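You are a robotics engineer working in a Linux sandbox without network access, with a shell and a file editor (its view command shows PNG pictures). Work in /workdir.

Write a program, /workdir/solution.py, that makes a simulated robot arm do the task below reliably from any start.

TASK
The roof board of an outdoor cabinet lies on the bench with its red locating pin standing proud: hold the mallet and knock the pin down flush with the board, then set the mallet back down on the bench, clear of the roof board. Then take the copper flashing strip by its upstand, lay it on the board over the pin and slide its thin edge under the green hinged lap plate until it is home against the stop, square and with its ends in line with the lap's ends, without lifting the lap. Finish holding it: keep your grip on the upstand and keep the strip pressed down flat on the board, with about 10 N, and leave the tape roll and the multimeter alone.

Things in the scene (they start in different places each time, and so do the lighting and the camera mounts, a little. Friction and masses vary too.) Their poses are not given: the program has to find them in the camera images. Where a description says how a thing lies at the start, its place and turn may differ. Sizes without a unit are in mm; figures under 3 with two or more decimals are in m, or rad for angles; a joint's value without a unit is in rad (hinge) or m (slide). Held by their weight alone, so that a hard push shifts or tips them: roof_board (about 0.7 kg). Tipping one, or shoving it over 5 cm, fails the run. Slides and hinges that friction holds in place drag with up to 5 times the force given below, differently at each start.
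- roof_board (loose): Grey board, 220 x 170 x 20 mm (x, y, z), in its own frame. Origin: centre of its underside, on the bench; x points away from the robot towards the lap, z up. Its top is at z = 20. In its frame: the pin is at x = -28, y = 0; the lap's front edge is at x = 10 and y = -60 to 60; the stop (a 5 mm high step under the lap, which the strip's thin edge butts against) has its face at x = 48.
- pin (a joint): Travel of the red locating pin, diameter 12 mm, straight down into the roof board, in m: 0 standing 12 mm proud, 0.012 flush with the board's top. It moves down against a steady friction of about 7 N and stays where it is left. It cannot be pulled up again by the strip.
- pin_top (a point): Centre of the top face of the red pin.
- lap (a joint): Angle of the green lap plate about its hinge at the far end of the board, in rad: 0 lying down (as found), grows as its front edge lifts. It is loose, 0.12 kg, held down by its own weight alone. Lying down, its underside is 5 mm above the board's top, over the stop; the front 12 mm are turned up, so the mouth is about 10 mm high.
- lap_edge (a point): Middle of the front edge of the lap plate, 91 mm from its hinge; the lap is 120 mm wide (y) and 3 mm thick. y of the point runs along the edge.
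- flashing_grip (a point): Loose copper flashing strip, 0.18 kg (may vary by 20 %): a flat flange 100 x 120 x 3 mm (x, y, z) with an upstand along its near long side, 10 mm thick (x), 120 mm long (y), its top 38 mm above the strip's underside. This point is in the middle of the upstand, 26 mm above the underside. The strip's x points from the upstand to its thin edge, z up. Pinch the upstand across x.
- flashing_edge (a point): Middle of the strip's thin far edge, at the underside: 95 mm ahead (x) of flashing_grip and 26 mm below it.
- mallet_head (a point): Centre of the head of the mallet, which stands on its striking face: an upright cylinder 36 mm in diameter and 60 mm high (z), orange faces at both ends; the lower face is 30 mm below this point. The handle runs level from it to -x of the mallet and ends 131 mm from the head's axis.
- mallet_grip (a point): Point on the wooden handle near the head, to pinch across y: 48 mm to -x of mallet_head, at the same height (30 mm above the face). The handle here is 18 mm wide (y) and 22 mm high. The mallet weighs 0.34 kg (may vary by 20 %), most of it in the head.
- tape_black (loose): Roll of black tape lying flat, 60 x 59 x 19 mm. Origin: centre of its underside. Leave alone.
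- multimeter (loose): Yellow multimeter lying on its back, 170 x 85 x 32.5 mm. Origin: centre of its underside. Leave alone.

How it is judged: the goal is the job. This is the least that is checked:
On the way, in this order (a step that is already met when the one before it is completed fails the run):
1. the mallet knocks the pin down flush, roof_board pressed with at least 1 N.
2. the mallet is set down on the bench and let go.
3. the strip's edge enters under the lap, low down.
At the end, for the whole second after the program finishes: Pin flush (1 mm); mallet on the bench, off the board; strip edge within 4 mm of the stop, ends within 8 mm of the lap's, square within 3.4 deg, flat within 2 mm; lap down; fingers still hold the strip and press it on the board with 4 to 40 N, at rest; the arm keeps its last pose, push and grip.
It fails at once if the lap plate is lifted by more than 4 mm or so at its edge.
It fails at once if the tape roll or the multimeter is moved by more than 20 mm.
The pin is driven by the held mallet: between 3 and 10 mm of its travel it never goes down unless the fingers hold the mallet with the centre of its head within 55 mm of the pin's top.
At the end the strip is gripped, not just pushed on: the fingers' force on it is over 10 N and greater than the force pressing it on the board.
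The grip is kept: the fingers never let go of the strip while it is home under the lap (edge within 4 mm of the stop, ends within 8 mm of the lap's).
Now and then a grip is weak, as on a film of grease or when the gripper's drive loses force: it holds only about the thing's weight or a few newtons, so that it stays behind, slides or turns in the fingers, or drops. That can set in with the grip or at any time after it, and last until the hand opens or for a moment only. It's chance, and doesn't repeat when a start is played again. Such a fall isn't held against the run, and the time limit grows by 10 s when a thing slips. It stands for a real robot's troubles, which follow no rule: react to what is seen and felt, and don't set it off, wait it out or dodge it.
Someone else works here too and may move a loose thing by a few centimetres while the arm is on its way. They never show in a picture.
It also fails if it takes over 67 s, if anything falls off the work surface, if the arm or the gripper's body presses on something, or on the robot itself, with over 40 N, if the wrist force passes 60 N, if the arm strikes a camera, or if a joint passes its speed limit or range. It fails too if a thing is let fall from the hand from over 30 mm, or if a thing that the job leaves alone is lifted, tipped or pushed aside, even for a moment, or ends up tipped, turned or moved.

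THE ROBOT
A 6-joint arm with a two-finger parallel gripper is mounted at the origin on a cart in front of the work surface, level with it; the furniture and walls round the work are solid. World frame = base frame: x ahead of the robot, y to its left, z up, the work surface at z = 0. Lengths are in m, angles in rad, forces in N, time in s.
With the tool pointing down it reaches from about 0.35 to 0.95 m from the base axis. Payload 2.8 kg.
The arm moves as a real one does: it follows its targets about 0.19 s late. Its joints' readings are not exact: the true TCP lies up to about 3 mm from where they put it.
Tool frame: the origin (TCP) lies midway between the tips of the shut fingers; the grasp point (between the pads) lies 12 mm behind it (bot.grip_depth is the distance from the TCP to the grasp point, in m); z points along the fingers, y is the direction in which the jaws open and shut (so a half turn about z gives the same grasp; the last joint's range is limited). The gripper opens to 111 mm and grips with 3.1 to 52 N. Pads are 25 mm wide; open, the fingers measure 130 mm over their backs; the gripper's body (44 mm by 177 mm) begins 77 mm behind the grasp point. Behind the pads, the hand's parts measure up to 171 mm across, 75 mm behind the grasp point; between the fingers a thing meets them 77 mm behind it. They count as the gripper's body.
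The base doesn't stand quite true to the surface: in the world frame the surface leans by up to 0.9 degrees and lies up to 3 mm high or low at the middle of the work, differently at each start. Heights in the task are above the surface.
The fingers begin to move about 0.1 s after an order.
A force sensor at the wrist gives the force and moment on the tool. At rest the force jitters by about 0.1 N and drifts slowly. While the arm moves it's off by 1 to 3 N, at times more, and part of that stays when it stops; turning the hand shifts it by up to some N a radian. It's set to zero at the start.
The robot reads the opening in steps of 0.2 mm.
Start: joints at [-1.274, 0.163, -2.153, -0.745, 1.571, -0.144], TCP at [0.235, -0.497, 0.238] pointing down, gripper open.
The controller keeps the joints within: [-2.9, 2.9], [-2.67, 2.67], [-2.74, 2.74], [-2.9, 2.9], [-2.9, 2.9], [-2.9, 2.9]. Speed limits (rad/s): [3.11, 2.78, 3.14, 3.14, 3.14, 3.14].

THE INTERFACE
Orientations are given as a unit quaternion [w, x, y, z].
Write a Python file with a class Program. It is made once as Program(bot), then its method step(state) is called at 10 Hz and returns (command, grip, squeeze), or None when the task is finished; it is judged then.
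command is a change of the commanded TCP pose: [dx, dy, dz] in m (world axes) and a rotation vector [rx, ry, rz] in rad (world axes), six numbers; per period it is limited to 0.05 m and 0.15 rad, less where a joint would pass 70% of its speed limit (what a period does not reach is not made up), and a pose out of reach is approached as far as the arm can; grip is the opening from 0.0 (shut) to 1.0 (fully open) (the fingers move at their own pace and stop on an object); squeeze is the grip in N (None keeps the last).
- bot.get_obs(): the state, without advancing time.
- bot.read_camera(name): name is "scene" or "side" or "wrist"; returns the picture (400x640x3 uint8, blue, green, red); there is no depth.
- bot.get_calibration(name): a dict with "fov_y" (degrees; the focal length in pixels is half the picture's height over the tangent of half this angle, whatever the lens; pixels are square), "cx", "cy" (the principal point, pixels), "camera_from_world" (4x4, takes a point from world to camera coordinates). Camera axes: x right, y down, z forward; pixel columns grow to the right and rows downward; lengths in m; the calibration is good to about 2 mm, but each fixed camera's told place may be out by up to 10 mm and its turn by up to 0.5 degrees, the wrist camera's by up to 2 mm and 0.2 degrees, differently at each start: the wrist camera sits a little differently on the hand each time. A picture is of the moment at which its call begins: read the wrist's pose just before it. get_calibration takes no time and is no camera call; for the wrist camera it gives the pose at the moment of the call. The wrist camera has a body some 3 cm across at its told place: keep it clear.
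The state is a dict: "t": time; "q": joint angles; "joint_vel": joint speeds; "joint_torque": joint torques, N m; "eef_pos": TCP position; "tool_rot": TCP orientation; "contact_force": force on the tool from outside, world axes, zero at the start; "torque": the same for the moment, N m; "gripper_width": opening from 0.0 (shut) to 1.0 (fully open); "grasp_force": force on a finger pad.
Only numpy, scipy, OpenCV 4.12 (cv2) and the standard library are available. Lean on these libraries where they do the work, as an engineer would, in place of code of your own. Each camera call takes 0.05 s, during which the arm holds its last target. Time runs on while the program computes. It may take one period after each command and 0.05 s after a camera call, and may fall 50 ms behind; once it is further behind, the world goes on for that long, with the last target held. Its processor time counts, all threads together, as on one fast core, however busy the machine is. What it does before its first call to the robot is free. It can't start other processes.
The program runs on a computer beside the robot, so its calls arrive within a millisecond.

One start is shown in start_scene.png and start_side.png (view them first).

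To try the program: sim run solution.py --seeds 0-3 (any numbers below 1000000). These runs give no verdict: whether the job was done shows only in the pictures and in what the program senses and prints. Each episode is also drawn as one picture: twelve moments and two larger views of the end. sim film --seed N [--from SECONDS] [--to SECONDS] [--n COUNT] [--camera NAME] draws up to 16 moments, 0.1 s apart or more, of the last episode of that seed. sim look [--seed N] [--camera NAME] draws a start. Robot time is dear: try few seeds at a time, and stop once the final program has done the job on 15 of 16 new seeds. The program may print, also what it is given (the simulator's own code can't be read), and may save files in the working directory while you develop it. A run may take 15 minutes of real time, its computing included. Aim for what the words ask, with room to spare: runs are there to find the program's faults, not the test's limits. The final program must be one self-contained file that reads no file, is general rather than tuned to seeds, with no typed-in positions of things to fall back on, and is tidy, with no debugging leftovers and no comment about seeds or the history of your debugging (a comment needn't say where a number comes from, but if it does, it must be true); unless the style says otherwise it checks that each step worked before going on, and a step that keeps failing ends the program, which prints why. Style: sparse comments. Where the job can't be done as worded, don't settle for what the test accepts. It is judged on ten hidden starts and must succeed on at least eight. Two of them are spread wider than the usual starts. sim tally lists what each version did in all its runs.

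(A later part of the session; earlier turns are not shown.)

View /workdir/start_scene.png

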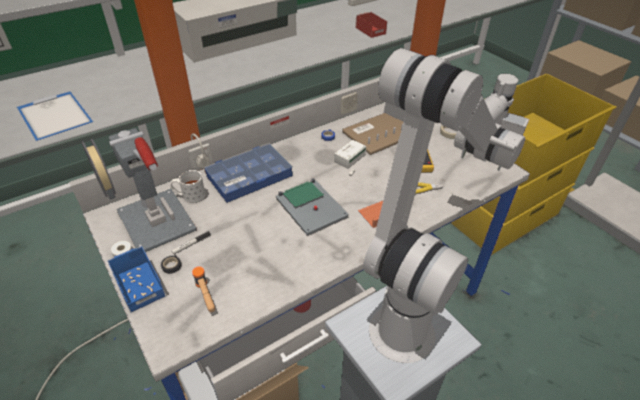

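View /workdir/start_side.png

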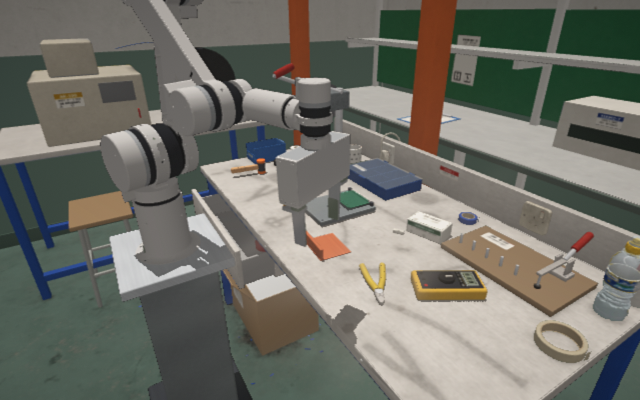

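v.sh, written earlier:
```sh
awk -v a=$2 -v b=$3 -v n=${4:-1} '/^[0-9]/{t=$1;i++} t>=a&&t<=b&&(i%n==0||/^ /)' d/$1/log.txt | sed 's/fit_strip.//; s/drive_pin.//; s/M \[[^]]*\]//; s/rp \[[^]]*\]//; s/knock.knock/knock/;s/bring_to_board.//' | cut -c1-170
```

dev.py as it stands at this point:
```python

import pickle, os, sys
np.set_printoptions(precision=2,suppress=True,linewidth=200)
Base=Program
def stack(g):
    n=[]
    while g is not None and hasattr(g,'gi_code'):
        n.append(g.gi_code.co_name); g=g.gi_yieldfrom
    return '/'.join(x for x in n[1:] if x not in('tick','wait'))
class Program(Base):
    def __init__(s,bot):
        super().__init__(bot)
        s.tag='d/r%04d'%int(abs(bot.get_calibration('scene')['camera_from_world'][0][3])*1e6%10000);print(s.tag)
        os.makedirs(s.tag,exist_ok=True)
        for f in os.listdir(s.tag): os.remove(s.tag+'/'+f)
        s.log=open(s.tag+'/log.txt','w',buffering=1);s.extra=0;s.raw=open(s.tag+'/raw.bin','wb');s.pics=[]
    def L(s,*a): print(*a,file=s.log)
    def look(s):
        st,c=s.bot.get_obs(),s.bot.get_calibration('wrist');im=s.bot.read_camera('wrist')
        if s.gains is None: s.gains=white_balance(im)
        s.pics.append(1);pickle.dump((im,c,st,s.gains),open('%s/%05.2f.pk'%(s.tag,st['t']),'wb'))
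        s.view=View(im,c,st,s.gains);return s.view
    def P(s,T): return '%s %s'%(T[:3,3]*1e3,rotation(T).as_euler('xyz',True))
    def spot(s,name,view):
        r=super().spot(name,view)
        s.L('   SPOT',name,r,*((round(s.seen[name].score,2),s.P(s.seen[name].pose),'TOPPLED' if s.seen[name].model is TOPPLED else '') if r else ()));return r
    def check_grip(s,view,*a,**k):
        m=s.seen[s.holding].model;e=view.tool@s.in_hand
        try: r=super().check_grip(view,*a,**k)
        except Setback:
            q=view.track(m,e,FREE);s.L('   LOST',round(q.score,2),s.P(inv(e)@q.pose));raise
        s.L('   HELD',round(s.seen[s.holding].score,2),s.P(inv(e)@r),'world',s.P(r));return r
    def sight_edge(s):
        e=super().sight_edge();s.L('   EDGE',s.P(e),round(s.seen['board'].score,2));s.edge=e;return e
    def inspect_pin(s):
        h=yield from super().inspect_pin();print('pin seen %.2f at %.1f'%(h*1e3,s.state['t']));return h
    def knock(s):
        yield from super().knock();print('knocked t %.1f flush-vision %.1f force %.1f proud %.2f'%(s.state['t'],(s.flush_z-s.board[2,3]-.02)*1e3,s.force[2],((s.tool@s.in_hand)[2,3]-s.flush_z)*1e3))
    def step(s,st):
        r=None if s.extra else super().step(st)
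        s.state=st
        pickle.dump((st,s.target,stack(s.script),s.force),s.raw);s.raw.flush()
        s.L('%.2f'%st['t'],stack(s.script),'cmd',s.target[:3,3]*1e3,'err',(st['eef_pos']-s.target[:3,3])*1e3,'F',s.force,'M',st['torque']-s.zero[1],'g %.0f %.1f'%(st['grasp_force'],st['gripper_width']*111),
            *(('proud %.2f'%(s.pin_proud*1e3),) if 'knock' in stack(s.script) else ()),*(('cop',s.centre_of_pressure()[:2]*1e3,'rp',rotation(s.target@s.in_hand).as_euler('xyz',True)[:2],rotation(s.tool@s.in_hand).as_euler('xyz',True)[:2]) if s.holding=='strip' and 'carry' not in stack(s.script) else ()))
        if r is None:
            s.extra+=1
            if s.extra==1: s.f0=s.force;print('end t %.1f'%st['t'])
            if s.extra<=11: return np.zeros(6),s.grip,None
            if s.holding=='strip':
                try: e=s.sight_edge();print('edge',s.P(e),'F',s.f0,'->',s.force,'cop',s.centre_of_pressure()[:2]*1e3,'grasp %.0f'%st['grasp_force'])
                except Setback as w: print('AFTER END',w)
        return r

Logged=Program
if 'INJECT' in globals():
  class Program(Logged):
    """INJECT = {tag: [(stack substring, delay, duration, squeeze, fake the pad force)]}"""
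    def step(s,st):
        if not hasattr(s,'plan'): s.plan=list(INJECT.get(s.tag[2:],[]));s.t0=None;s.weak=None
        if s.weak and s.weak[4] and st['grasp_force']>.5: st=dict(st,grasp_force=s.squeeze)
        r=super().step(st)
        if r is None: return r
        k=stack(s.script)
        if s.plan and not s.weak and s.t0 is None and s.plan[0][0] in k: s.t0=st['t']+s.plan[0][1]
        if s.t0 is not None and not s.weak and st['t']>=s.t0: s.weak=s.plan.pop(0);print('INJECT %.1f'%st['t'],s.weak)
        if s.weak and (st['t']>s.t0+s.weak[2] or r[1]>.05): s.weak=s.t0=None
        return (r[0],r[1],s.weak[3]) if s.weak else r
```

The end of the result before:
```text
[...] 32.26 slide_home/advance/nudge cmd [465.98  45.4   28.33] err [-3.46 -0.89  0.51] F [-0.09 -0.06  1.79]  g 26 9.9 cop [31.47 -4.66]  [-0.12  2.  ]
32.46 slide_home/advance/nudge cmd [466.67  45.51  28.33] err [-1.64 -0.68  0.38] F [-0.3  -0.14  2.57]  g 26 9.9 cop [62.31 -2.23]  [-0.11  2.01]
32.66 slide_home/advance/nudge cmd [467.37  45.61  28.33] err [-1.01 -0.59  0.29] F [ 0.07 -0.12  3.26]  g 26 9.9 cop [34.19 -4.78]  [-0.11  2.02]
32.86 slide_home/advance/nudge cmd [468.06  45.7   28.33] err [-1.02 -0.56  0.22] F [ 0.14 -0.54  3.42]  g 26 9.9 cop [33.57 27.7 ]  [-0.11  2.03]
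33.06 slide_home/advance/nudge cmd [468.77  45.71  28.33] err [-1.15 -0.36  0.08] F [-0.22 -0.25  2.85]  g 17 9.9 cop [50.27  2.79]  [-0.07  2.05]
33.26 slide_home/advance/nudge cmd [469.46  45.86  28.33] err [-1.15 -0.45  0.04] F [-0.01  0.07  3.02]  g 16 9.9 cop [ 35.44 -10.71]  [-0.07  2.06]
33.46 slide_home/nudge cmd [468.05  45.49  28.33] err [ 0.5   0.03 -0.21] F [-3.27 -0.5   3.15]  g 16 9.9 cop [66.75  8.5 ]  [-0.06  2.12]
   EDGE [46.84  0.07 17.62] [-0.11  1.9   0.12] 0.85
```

```bash
cd /workdir; python3 -m pyflakes solution.py; sim run solution.py --seeds 400-407
```

```text
seed 400: ran (39.25 s)
  peaks (forces smoothed over 0.04 s; joint_speed as a share of its limit): {'wrist_N': 16.05, 'joint_speed': 0.35}
  printed:
    Done: strip 0.1 mm from the stop, -0.7 mm off line, 0.1 deg off square, pressed with 11.4 N
seed 401: ran (43.0 s)
  peaks (forces smoothed over 0.04 s; joint_speed as a share of its limit): {'wrist_N': 19.5, 'joint_speed': 0.38}; upsets: ['mallet was moved 19 mm at 3.7 s']
  printed:
    25.8 s: the grip on the strip gave way
    Done: strip 0.4 mm from the stop, 0.0 mm off line, 0.0 deg off square, pressed with 10.1 N
seed 402: ran (39.25 s)
  peaks (forces smoothed over 0.04 s; joint_speed as a share of its limit): {'wrist_N': 20.34, 'joint_speed': 0.46}; upsets: ['mallet was moved 20 mm at 3.6 s']
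  printed:
    Done: strip 1.7 mm from the stop, -0.6 mm off line, 0.4 deg off square, pressed with 9.8 N
seed 403: ran (38.6 s)
  peaks (forces smoothed over 0.04 s; joint_speed as a share of its limit): {'wrist_N': 18.11, 'joint_speed': 0.33}; upsets: ['mallet was moved 28 mm at 3.8 s']
  printed:
    Done: strip 0.1 mm from the stop, -1.0 mm off line, -0.4 deg off square, pressed with 9.8 N
seed 404: ran (41.23 s, 0.08 s of it while the program computed)
  peaks (forces smoothed over 0.04 s; joint_speed as a share of its limit): {'wrist_N': 18.73, 'joint_speed': 0.33}; upsets: ['mallet was moved 27 mm at 3.9 s']
  printed:
    Done: strip 1.5 mm from the stop, -1.0 mm off line, 0.0 deg off square, pressed with 10.7 N
seed 405: ran (38.29 s, 0.09 s of it while the program computed)
  peaks (forces smoothed over 0.04 s; joint_speed as a share of its limit): {'wrist_N': 18.22, 'joint_speed': 0.39}
  printed:
    Done: strip 0.7 mm from the stop, -0.8 mm off line, -0.5 deg off square, pressed with 11.9 N
seed 406: ran (39.15 s)
  peaks (forces smoothed over 0.04 s; joint_speed as a share of its limit): {'wrist_N': 23.87, 'joint_speed': 0.35}
  printed:
    Done: strip 2.2 mm from the stop, -0.1 mm off line, -0.1 deg off square, pressed with 9.6 N
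seed 407: ran (38.65 s)
  peaks (forces smoothed over 0.04 s; joint_speed as a share of its limit): {'wrist_N': 18.49, 'joint_speed': 0.33}
  printed:
    Done: strip 0.4 mm from the stop, -0.7 mm off line, -0.5 deg off square, pressed with 10.0 N
seed 400 drawn, picture: /workdir/pics/film_68_400.png
seed 401 drawn, picture: /workdir/pics/film_68_401.png
seed 402 drawn, picture: /workdir/pics/film_68_402.png
seed 403 drawn, picture: /workdir/pics/film_68_403.png
seed 404 drawn, picture: /workdir/pics/film_68_404.png
seed 405 drawn, picture: /workdir/pics/film_68_405.png
seed 406 drawn, picture: /workdir/pics/film_68_406.png
seed 407 drawn, picture: /workdir/pics/film_68_407.png
8 run
```

```bash
cd /workdir; sim run solution.py --seeds 408-415
```

```text
seed 408: ran (38.35 s)
  peaks (forces smoothed over 0.04 s; joint_speed as a share of its limit): {'wrist_N': 24.88, 'joint_speed': 0.53}; upsets: ['mallet was moved 26 mm at 3.3 s']
  printed:
    Done: strip 1.2 mm from the stop, -0.0 mm off line, 0.3 deg off square, pressed with 11.8 N
seed 409: ran (49.88 s, 0.07 s of it while the program computed)
  peaks (forces smoothed over 0.04 s; joint_speed as a share of its limit): {'wrist_N': 18.79, 'joint_speed': 0.36}
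  printed:
    38.8 s: the fingers slid down the upstand
    Done: strip -0.1 mm from the stop, 0.3 mm off line, 0.0 deg off square, pressed with 10.3 N
seed 410: ran (38.55 s, 0.1 s of it while the program computed)
  peaks (forces smoothed over 0.04 s; joint_speed as a share of its limit): {'wrist_N': 21.99, 'joint_speed': 0.38}
  printed:
    Done: strip 3.3 mm from the stop, -0.4 mm off line, 0.2 deg off square, pressed with 11.0 N
seed 411: ran (40.38 s, 0.08 s of it while the program computed)
  peaks (forces smoothed over 0.04 s; joint_speed as a share of its limit): {'wrist_N': 19.05, 'joint_speed': 0.59}; upsets: ['mallet was moved 29 mm at 3.7 s']
  printed:
    Done: strip 0.3 mm from the stop, -0.1 mm off line, 0.0 deg off square, pressed with 12.8 N
seed 412: ran (35.55 s, 0.1 s of it while the program computed)
  peaks (forces smoothed over 0.04 s; joint_speed as a share of its limit): {'wrist_N': 20.71, 'joint_speed': 0.61}
  printed:
    Done: strip 1.6 mm from the stop, 0.3 mm off line, 0.1 deg off square, pressed with 11.0 N
seed 413: ran (40.9 s)
  peaks (forces smoothed over 0.04 s; joint_speed as a share of its limit): {'wrist_N': 19.63, 'joint_speed': 0.58}; upsets: ['mallet was moved 29 mm at 3.8 s']
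  printed:
    Done: strip 0.4 mm from the stop, -0.5 mm off line, -0.2 deg off square, pressed with 10.0 N
seed 414: ran (40.2 s)
  peaks (forces smoothed over 0.04 s; joint_speed as a share of its limit): {'wrist_N': 20.45, 'joint_speed': 0.35}
  printed:
    Done: strip 0.3 mm from the stop, -0.9 mm off line, -0.5 deg off square, pressed with 11.5 N
seed 415: ran (58.2 s)
  peaks (forces smoothed over 0.04 s; joint_speed as a share of its limit): {'wrist_N': 17.49, 'joint_speed': 0.59}
  printed:
    Giving up: cannot get the fingers round the strip
seed 408 drawn, picture: /workdir/pics/film_76_408.png
seed 409 drawn, picture: /workdir/pics/film_76_409.png
seed 410 drawn, picture: /workdir/pics/film_76_410.png
seed 411 drawn, picture: /workdir/pics/film_76_411.png
seed 412 drawn, picture: /workdir/pics/film_76_412.png
seed 413 drawn, picture: /workdir/pics/film_76_413.png
seed 414 drawn, picture: /workdir/pics/film_76_414.png
seed 415 drawn, picture: /workdir/pics/film_76_415.png
8 run
```

View /workdir/pics/film_76_415.png

```bash
cd /workdir; cat solution.py dev.py > run.py; sim run run.py --seeds 410 | tee o.txt; t=$(grep -o 'd/r[0-9]*' o.txt | head -1); sh v.sh ${t#d/} 33 39 1 | cut -c1-160; sed -i 's/^        r=None if s.extra else super().step(st)/        if st["t"]>globals().get("STOP_AT",99): return None\n&/' dev.py; (cat solution.py; echo STOP_AT=33; cat dev.py) > run.py;  sim run run.py --seeds 415 | tee o.txt; t=$(grep -o 'd/r[0-9]*' o.txt | head -1); sh v.sh ${t#d/} 20 33 3 | cut -c1-160; head -40 $t/log.txt | grep SPOT
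```

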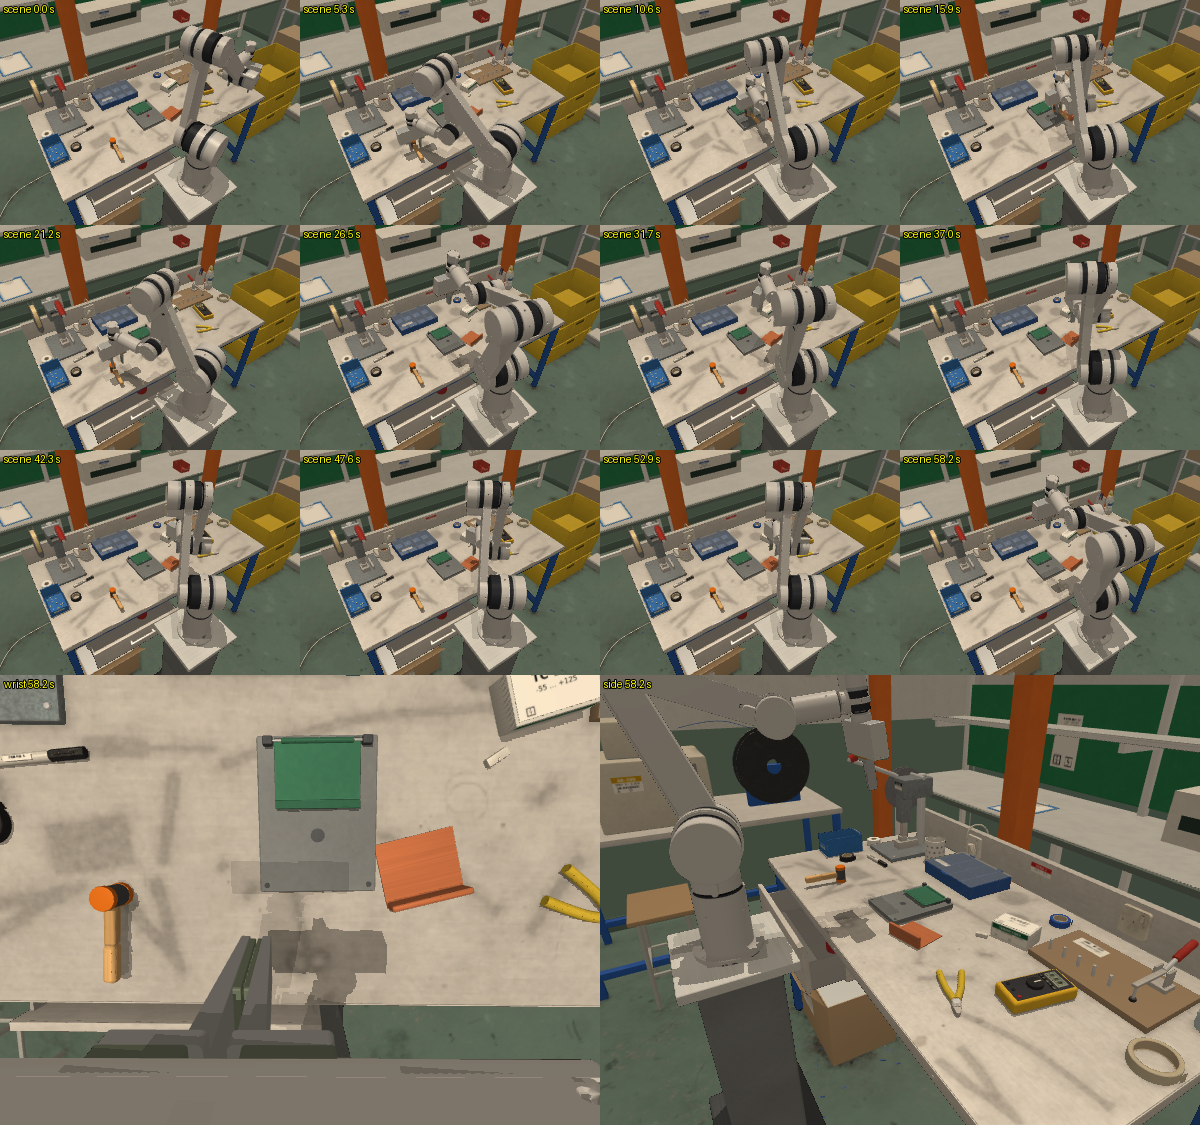

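```text
seed 410: ran (59.53 s, 0.08 s of it while the program computed)
  peaks (forces smoothed over 0.04 s; joint_speed as a share of its limit): {'wrist_N': 23.03, 'joint_speed': 0.38}
  printed:
    d/r9086
    knocked t 14.3 flush-vision -1.2 force 18.8 proud 0.24
    pin seen 0.00 at 15.8
    37.6 s: the strip is not home
    47.5 s: the fingers slid down the upstand
    Done: strip 1.9 mm from the stop, -0.0 mm off line, 0.0 deg off square, pressed with 10.5 N
    end t 57.0
    edge [46.15  0.03 15.42] [0.18 1.9  0.04] F [-1.91  0.22 10.53] -> [-1.65  0.24 10.73] cop [61.67 -5.87] grasp 31
seed 410 drawn, picture: /workdir/pics/film_77_410.png
1 run
33.08 press_home/lower_heel/nudge cmd [428.88  12.73  33.03] err [ 2.58 -0.32  3.29] F [-0.13 -0.03 -0.78]  g 17 9.9 cop [-5.   20.93]  [0.05 1.62]
33.18 press_home/lower_heel/nudge cmd [428.88  12.73  32.81] err [ 2.23 -0.28  3.52] F [-0.28  0.25 -0.72]  g 17 9.9 cop [-5.   -4.46]  [0.05 1.63]
33.28 press_home/lower_heel/nudge cmd [428.88  12.73  32.59] err [ 1.55 -0.16  2.93] F [ 0.5   0.23 -0.64]  g 17 9.9 cop [ -5.   -10.57]  [0.07 1.73]
33.38 press_home/lower_heel/nudge cmd [428.88  12.73  32.47] err [ 0.83 -0.05  1.93] F [-0.29 -0.2  -0.81]  g 17 9.9 cop [-5.   34.12]  [0.08 1.86]
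33.48 press_home/lower_heel/nudge cmd [428.88  12.73  32.35] err [ 0.51 -0.01  1.38] F [-0.31  0.37  0.11]  g 17 9.9 cop [ 13.82 -41.77]  [0.09 1.92]
33.58 press_home/lower_heel/nudge cmd [428.88  12.73  32.23] err [0.32 0.03 1.15] F [0.16 0.31 0.13]  g 17 9.9 cop [ -5.   -31.84]  [0.1  1.95]
33.68 press_home/lower_heel/nudge cmd [428.88  12.73  32.11] err [0.26 0.04 1.09] F [-0.08  0.3  -0.  ]  g 17 9.9 cop [ -5.   -22.27]  [0.1  1.96]
33.78 press_home/lower_heel/nudge cmd [428.88  12.73  31.99] err [0.28 0.01 1.13] F [-0.08 -0.16  0.56]  g 17 9.9 cop [14.26 14.24]  [0.1  1.95]
33.88 press_home/lower_heel/nudge cmd [428.88  12.73  31.87] err [0.29 0.03 1.16] F [-0.61  0.01  1.36]  g 17 9.9 cop [64.19  1.28]  [0.1  1.94]
33.98 press_home/lower_heel/nudge cmd [428.88  12.73  31.75] err [0.3  0.03 1.16] F [-0.49  0.08  2.27]  g 17 9.9 cop [72.55  1.37]  [0.1  1.94]
34.08 press_home/lower_heel/nudge cmd [428.88  12.73  31.63] err [0.26 0.04 1.14] F [-0.66  0.17  2.73]  g 17 9.9 cop [83.27 -7.29]  [0.1  1.95]
34.18 press_home/lower_heel/nudge cmd [428.88  12.73  31.51] err [0.24 0.02 1.14] F [-0.69  0.22  3.25]  g 17 9.9 cop [ 76.63 -11.93]  [0.09 1.95]
34.28 press_home/lower_heel/nudge cmd [428.88  12.73  31.39] err [0.18 0.02 1.11] F [-0.73  0.42  4.17]  g 17 9.9 cop [ 75.57 -20.32]  [0.1  1.96]
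34.38 press_home/lower_heel/nudge cmd [428.88  12.73  31.27] err [0.21 0.03 1.11] F [-0.87  0.3   4.1 ]  g 17 9.9 cop [ 95.   -17.86]  [0.1  1.95]
34.48 press_home/lower_heel/nudge cmd [428.88  12.73  31.15] err [0.11 0.07 1.04] F [-0.46 -0.06  4.15]  g 17 9.9 cop [83.5   1.41]  [0.1  1.97]
34.58 press_home/lower_heel/nudge cmd [428.88  12.73  31.03] err [0.1  0.08 1.04] F [-0.52 -0.41  4.6 ]  g 17 9.9 cop [87.43  9.46]  [0.1  1.97]
34.68 press_home/lower_heel/nudge cmd [428.88  12.73  30.91] err [ 0.04 -0.02  1.01] F [-0.22  0.32  4.86]  g 17 9.9 cop [82.61  9.38]  [0.1  1.98]
34.78 press_home/lower_heel/nudge cmd [428.88  12.73  30.79] err [ 0.05 -0.39  1.01] F [-0.    1.05  4.73]  g 17 9.9 cop [81.34 -7.41]  [0.11 1.98]
34.88 press_home/lower_heel/nudge cmd [428.88  12.73  30.67] err [-0.   -0.46  0.98] F [-0.25  0.99  4.92]  g 17 9.9 cop [94.72 -1.52]  [0.11 1.99]
34.98 press_home/lower_heel/nudge cmd [428.88  12.73  30.55] err [-0.   -0.45  0.99] F [-0.2   0.98  5.18]  g 17 10.2 cop [87.42 -9.06]  [0.11 1.99]
35.08 press_home/lower_heel/nudge cmd [428.88  12.73  30.43] err [-0.09 -0.45  0.94] F [0.36 1.   4.75]  g 17 10.2 cop [ 92.09 -18.25]  [0.11 2.  ]
35.18 press_home/lower_heel/nudge cmd [428.88  12.73  30.31] err [-0.06 -0.46  0.95] F [0.32 0.69 4.84]  g 17 10.2 cop [90.38 -6.42]  [0.11 1.99]
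35.28 press_home/lower_heel/nudge cmd [428.88  12.73  30.19] err [-0.13 -0.44  0.93] F [0.35 0.7  4.9 ]  g 17 10.2 cop [88.88 -6.31]  [0.11 2.  ]
35.38 press_home/lower_heel/nudge cmd [428.88  12.73  30.07] err [-0.17 -0.44  0.9 ] F [-0.08  0.35  5.  ]  g 17 10.2 cop [95.    4.17]  [0.11 2.01]
35.48 press_home/lower_heel/nudge cmd [428.88  12.73  29.95] err [-0.15 -0.43  0.91] F [0.5  0.18 4.99]  g 17 10.2 cop [87.67  3.96]  [0.11 2.01]
35.58 press_home/lower_heel/nudge cmd [428.88  12.73  29.83] err [-0.18 -0.45  0.92] F [0.45 0.19 4.72]  g 17 10.2 cop [94.87  2.2 ]  [0.11 2.01]
35.68 press_home/lower_heel/nudge cmd [428.88  12.73  29.71] err [-0.27 -0.44  0.84] F [0.29 0.28 5.17]  g 17 10.2 cop [93.15 -6.37]  [0.11 2.02]
35.78 press_home/lower_heel/nudge cmd [428.88  12.73  29.59] err [-0.24 -0.43  0.91] F [ 0.5  -0.13  5.53]  g 18 10.2 cop [78.86  8.29]  [0.11 2.01]
35.88 press_home/lower_heel/nudge cmd [428.88  12.73  29.47] err [-0.32 -0.43  0.85] F [0.18 0.2  5.59]  g 18 10.2 cop [83.41 -3.98]  [0.11 2.03]
35.98 press_home/lower_heel/nudge cmd [428.88  12.73  29.35] err [-0.32 -0.44  0.86] F [0.31 0.3  5.49]  g 18 10.2 cop [88.29 -1.96]  [0.11 2.03]
36.08 press_home/lower_heel/nudge cmd [428.88  12.73  29.23] err [-0.35 -0.42  0.84] F [0.21 0.03 5.43]  g 18 10.4 cop [90.54  5.59]  [0.11 2.03]
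36.18 press_home/lower_heel/nudge cmd [428.88  12.73  29.73] err [-0.38 -0.42  0.23] F [-0.67  0.36  6.87]  g 17 10.4 cop [64.19 -5.44]  [0.11 2.03]
36.28 press_home/lower_heel cmd [428.88  12.73  29.73] err [-0.32 -0.41  0.19] F [-2.38  0.6   9.51]  g 17 10.4 cop [55.91 -0.3 ]  [0.11 2.02]
36.38 press_home/lower_heel cmd [428.88  12.73  29.73] err [-0.36 -0.45  0.18] F [-2.05  0.64  9.73]  g 17 10.4 cop [45.95 -3.94]  [0.11 2.02]
36.48 press_home/lower_heel cmd [428.88  12.73  29.73] err [-0.34 -0.42  0.19] F [-2.28  0.67  9.68]  g 17 10.4 cop [49.81 -6.23]  [0.11 2.02]
36.58 press_home cmd [428.88  12.73  29.73] err [-0.34 -0.42  0.2 ] F [-2.26  0.44  9.43]  g 17 10.4 cop [51.9 -0.1]  [0.11 2.02]
36.68 press_home cmd [428.88  12.73  29.73] err [-0.29 -0.45  0.24] F [-1.32  0.59 10.33]  g 31 10.2 cop [67.58 -2.94]  [0.11 2.01]
36.78 press_home cmd [428.88  12.73  29.73] err [-0.31 -0.4   0.23] F [-1.33  0.59 10.32]  g 31 10.2 cop [68.81 -3.85]  [0.11 2.01]
36.88 press_home cmd [428.88  12.73  29.73] err [-0.28 -0.42  0.23] F [-1.29  0.45 10.35]  g 31 10.2 cop [67.35 -1.83]  [0.1  2.01]
36.98 press_home cmd [428.88  12.73  29.73] err [-0.28 -0.43  0.25] F [-1.55  0.74 10.51]  g 31 10.2 cop [72.75 -5.97]  [0.11 2.01]
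37.08 press_home cmd [428.88  12.73  29.73] err [-0.28 -0.41  0.23] F [-1.05  0.63 10.25]  g 31 10.2 cop [62.73 -4.41]  [0.11 2.01]
37.18 press_home cmd [428.88  12.73  29.73] err [-0.28 -0.44  0.24] F [-1.42  0.71 10.22]  g 31 10.2 cop [71.4 -5.8]  [0.1  2.01]
37.28 press_home cmd [428.88  12.73  29.73] err [-0.28 -0.45  0.23] F [-1.44  0.66 10.34]  g 31 10.2 cop [71.14 -3.92]  [0.11 2.01]
37.38 press_home cmd [428.88  12.73  29.73] err [-0.29 -0.41  0.23] F [-1.19  0.45 10.22]  g 31 10.2 cop [65.91 -0.64]  [0.11 2.01]
37.48 press_home cmd [428.88  12.73  29.73] err [-0.3  -0.42  0.24] F [-1.3   0.37 10.49]  g 31 10.2 cop [66.31  2.18]  [0.11 2.01]
   EDGE [44.34 -0.63 13.53] [0.11 2.01 0.1 ] 0.95
37.58 regrip_strip/move cmd [427.87  12.74  29.8 ] err [ 0.72 -0.42  0.16] F [-1.33  0.4  10.36]  g 31 10.2 cop [69.95  1.59]  [0.11 2.01]
37.73 regrip_strip/move cmd [425.04  12.75  30.  ] err [ 3.57 -0.44 -0.03] F [-1.57  0.74 10.43]  g 31 10.2 cop [74.25 -7.16]  [0.11 2.01]
37.83 regrip_strip/move cmd [420.94  12.76  30.3 ] err [ 7.6  -0.47 -0.34] F [-1.54  0.49 10.12]  g 31 10.2 cop [77.  -2.6]  [0.11 2.01]
37.93 regrip_strip/move cmd [416.4   12.78  30.62] err [12.32 -0.5  -0.25] F [1.52 0.33 6.77]  g 30 10.2 cop [ 84.29 -11.68]  [0.1  1.91]
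38.03 regrip_strip/move cmd [412.31  12.8   30.91] err [13.69 -0.16 -0.52] F [ 1.64 -0.11  6.98]  g 30 10.2 cop [78.44 -4.74]  [0.11 2.01]
38.13 regrip_strip/move cmd [409.48  12.81  31.11] err [12.46 -0.24 -0.75] F [1.36 0.49 7.7 ]  g 31 10.2 cop [ 91.3  -20.13]  [0.14 2.19]
38.23 regrip_strip/move cmd [408.47  12.81  31.18] err [ 9.31 -0.24 -0.81] F [1.18 0.36 8.65]  g 31 10.2 cop [ 92.37 -18.56]  [0.17 2.37]
38.33 regrip_strip/move cmd [408.47  12.81  31.18] err [ 5.75 -0.25 -0.8 ] F [1.56 0.45 8.59]  g 31 10.2 cop [ 90.75 -26.35]  [0.19 2.52]
38.43 regrip_strip/move cmd [408.47  12.81  31.18] err [ 3.51 -0.22 -0.72] F [1.46 0.01 8.1 ]  g 31 10.2 cop [ 95.   -14.32]  [0.2  2.61]
38.53 regrip_strip/move cmd [408.47  12.81  31.18] err [ 2.51 -0.25 -0.68] F [1.43 0.13 8.56]  g 31 10.2 cop [ 95.   -17.56]  [0.21 2.65]
38.63 regrip_strip cmd [408.47  12.81  31.18] err [ 2.2  -0.22 -0.65] F [1.29 0.16 8.25]  g 31 10.2 cop [ 95.   -18.32]  [0.21 2.66]
38.73 regrip_strip cmd [408.47  12.81  31.18] err [ 2.07 -0.22 -0.65] F [1.26 0.22 8.24]  g 31 10.2 cop [ 95.  -22.7]  [0.21 2.66]
38.83 regrip_strip cmd [408.47  12.81  31.18] err [ 0.88 -0.07 -0.99] F [-0.46  0.01  1.5 ]  g 0 17.9 cop [44.15  5.14]  [0.23 2.79]
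38.93 regrip_strip cmd [408.47  12.81  31.18] err [-0.03 -0.03 -1.21] F [-0.18  0.18  1.49]  g 0 26.3 cop [ 19.47 -17.34]  [0.24 2.88]
seed 415: ran (34.4 s)
  peaks (forces smoothed over 0.04 s; joint_speed as a share of its limit): {'wrist_N': 17.49, 'joint_speed': 0.59}
  printed:
    d/r3931
    knocked t 14.2 flush-vision -0.2 force 18.0 proud 0.14
    pin seen 0.00 at 15.7
seed 415 drawn, picture: /workdir/pics/film_78_415.png
1 run
20.20 pick/rise/move cmd [401.34 256.11  32.67] err [  0.4   -0.02 -17.29] F [ 0.3  -0.5   3.34]  g 0 49.7
20.50 pick/rise/move cmd [401.34 256.11  79.74] err [  2.12   0.72 -42.31] F [-0.07 -1.85  3.22]  g 0 50.0
20.80 pick/move cmd [401.86 248.73  84.36] err [ 4.83  9.51 -1.02] F [-0.18 -0.55  4.22]  g 0 50.0
21.10 pick/move cmd [404.54 211.25  84.36] err [-4.39 35.85 -1.77] F [ 0.18 -0.87  3.83]  g 0 50.0
21.40 pick/move cmd [409.13 147.07  84.36] err [-6.94 60.02 -2.96] F [ 1.57 -0.21  1.37]  g 0 50.0
21.70 pick/move cmd [414.99  65.2   84.36] err [-7.44 76.69 -2.93] F [1.8  0.12 2.98]  g 0 50.0
22.00 pick/move cmd [421.28 -22.84  84.36] err [-7.26 83.31 -2.94] F [-2.44 -0.03  4.57]  g 0 50.0
22.30 pick/move cmd [ 427.14 -104.7    84.36] err [-9.11 79.16 -2.62] F [ 1.17 -0.66  5.31]  g 0 50.0
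22.60 pick/move cmd [ 431.72 -168.88   84.36] err [-7.36 63.76 -2.25] F [-0.03  1.24  4.6 ]  g 0 50.0
22.90 pick/move cmd [ 434.41 -206.37   84.36] err [-3.98 38.71  1.14] F [-0.03  0.84  2.01]  g 0 50.0
23.20 pick/move cmd [ 434.93 -213.75   84.36] err [-2.12 11.1   1.08] F [-0.22 -0.62  3.86]  g 0 50.0
   SPOT strip False
23.50 pick/survey/rise/move cmd [ 434.93 -213.75   87.76] err [-0.61  1.18 -2.59] F [-0.44  0.05  3.39]  g 0 50.0
23.85 pick/survey/rise/move cmd [ 434.93 -213.75  116.6 ] err [ -2.41   1.46 -30.31] F [-0.28 -0.92  2.8 ]  g 0 30.5
24.15 pick/survey/move cmd [ 435.19 -210.1   124.43] err [-0.02 -4.14 -8.28] F [ 1.06 -0.99  4.29]  g 0 0.7
24.45 pick/survey/move cmd [ 436.49 -191.66  146.86] err [ -2.63 -19.87 -21.71] F [0.79 0.06 2.67]  g 0 0.4
24.75 pick/survey/move cmd [ 438.7  -160.31  185.  ] err [ -1.45 -34.11 -34.52] F [-0.3  -3.58  2.55]  g 0 0.4
25.05 pick/survey/move cmd [ 441.48 -120.82  233.03] err [ -3.1  -40.9  -44.82] F [-0.75 -0.2   3.38]  g 0 0.4
25.35 pick/survey/move cmd [444.42 -79.21 283.65] err [ -3.45 -42.8  -47.75] F [ 2.12 -1.03  4.1 ]  g 0 0.4
25.65 pick/survey/move cmd [447.05 -41.81 329.14] err [ -2.71 -39.14 -42.84] F [-0.12 -0.23  4.07]  g 0 0.4
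25.95 pick/survey/move cmd [448.99 -14.32 362.58] err [ -1.6  -29.04 -31.66] F [ 0.3  -1.62  1.82]  g 0 0.4
26.25 pick/survey/move cmd [449.94  -0.91 378.89] err [ -0.75 -15.83 -15.89] F [ 1.03 -0.21  3.83]  g 0 0.4
26.55 pick/survey/move cmd [450.   0. 380.] err [-0.03 -4.29 -2.05] F [-0.3  -0.45  3.29]  g 0 0.4
   SPOT strip True 0.96 [ 435.03 -213.7    -2.93] [ 0.01 -0.02 13.75] 
26.90 pick/move cmd [449.74  -3.64 374.96] err [0.37 2.79 5.11] F [ 0.27 -0.63  3.23]  g 0 0.4
27.20 pick/move cmd [448.45 -22.08 349.42] err [ 1.85 18.81 29.54] F [-1.07  0.69  2.35]  g 0 32.1
27.50 pick/move cmd [446.26 -53.43 306.02] err [ 3.15 31.12 47.1 ] F [ 0.26 -0.64  3.47]  g 0 50.0
27.80 pick/move cmd [443.49 -92.91 251.35] err [ 4.94 38.38 57.93] F [-0.59 -0.44  2.  ]  g 0 50.0
28.10 pick/move cmd [ 440.57 -134.51  193.74] err [ 6.52 39.98 60.82] F [ 0.1  -1.55  2.91]  g 0 50.0
28.40 pick/move cmd [ 437.95 -171.9   141.96] err [ 7.51 36.33 54.93] F [-2.23  0.84  4.48]  g 0 50.0
28.70 pick/move cmd [ 436.03 -199.39  103.89] err [ 7.05 26.92 41.23] F [-1.22  0.01  4.3 ]  g 0 50.0
29.00 pick/move cmd [ 435.09 -212.79   85.34] err [ 1.68 16.73 19.36] F [1.82 0.58 2.76]  g 0 50.0
29.30 pick/move cmd [ 435.03 -213.7    84.07] err [0.86 4.87 3.47] F [ 0.22 -0.76  2.94]  g 0 50.0
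   SPOT strip False
29.65 pick/survey/rise/move cmd [ 435.03 -213.7    96.48] err [  0.44   0.05 -10.98] F [-0.38  0.2   3.55]  g 0 50.0
29.95 pick/survey/rise/move cmd [ 435.03 -213.7   120.  ] err [ -0.39   0.04 -22.58] F [-0.08  0.62  2.54]  g 0 18.3
30.25 pick/survey/move cmd [ 435.6  -205.57  129.9 ] err [ 0.11 -8.85 -9.39] F [ 0.38 -0.16  2.67]  g 0 0.4
30.55 pick/survey/move cmd [ 437.22 -182.41  158.08] err [ -2.66 -26.27 -26.15] F [-0.06 -0.42  2.88]  g 0 0.4
30.85 pick/survey/move cmd [ 439.65 -147.74  200.25] err [ -1.51 -38.28 -37.72] F [-1.16 -0.97  4.23]  g 0 0.4
31.15 pick/survey/move cmd [ 442.51 -106.85  250.  ] err [ -4.16 -42.61 -47.08] F [-1.57 -0.26  3.17]  g 0 0.4
31.45 pick/survey/move cmd [445.38 -65.96 299.75] err [ -3.33 -43.15 -46.66] F [-0.18 -0.7   4.4 ]  g 0 0.4
31.75 pick/survey/move cmd [447.81 -31.3  341.92] err [ -2.3  -37.09 -39.47] F [-0.47  0.72  5.44]  g 0 0.4
32.05 pick/survey/move cmd [449.43  -8.13 370.1 ] err [ -1.3  -25.86 -26.52] F [-0.62  0.84  3.59]  g 0 0.4
32.35 pick/survey/move cmd [450.   0. 380.] err [ -0.36 -11.75  -9.71] F [-0.42  0.79  2.38]  g 0 0.4
32.65 pick/survey/move cmd [450.   0. 380.] err [ 0.1  -3.12 -0.62] F [-0.01 -0.49  2.89]  g 0 0.4
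   SPOT strip True 0.95 [ 434.96 -213.98   -3.37] [ 0.02 -0.02 13.82] 
33.00 pick/move cmd [449.43  -8.14 368.72] err [ 0.7   7.19 11.42] F [-0.28 -0.47  3.67]  g 0 8.0
   SPOT board True 0.96 [553.47 -46.73   0.23] [-0.   -0.01  0.82] 
   SPOT mallet True 0.9 [436.04 252.95  -3.5 ] [ 0.01 -0.06 -4.17] 
   SPOT strip True 0.95 [ 434.93 -213.75   -2.64] [ 0.02  0.01 13.75]
```

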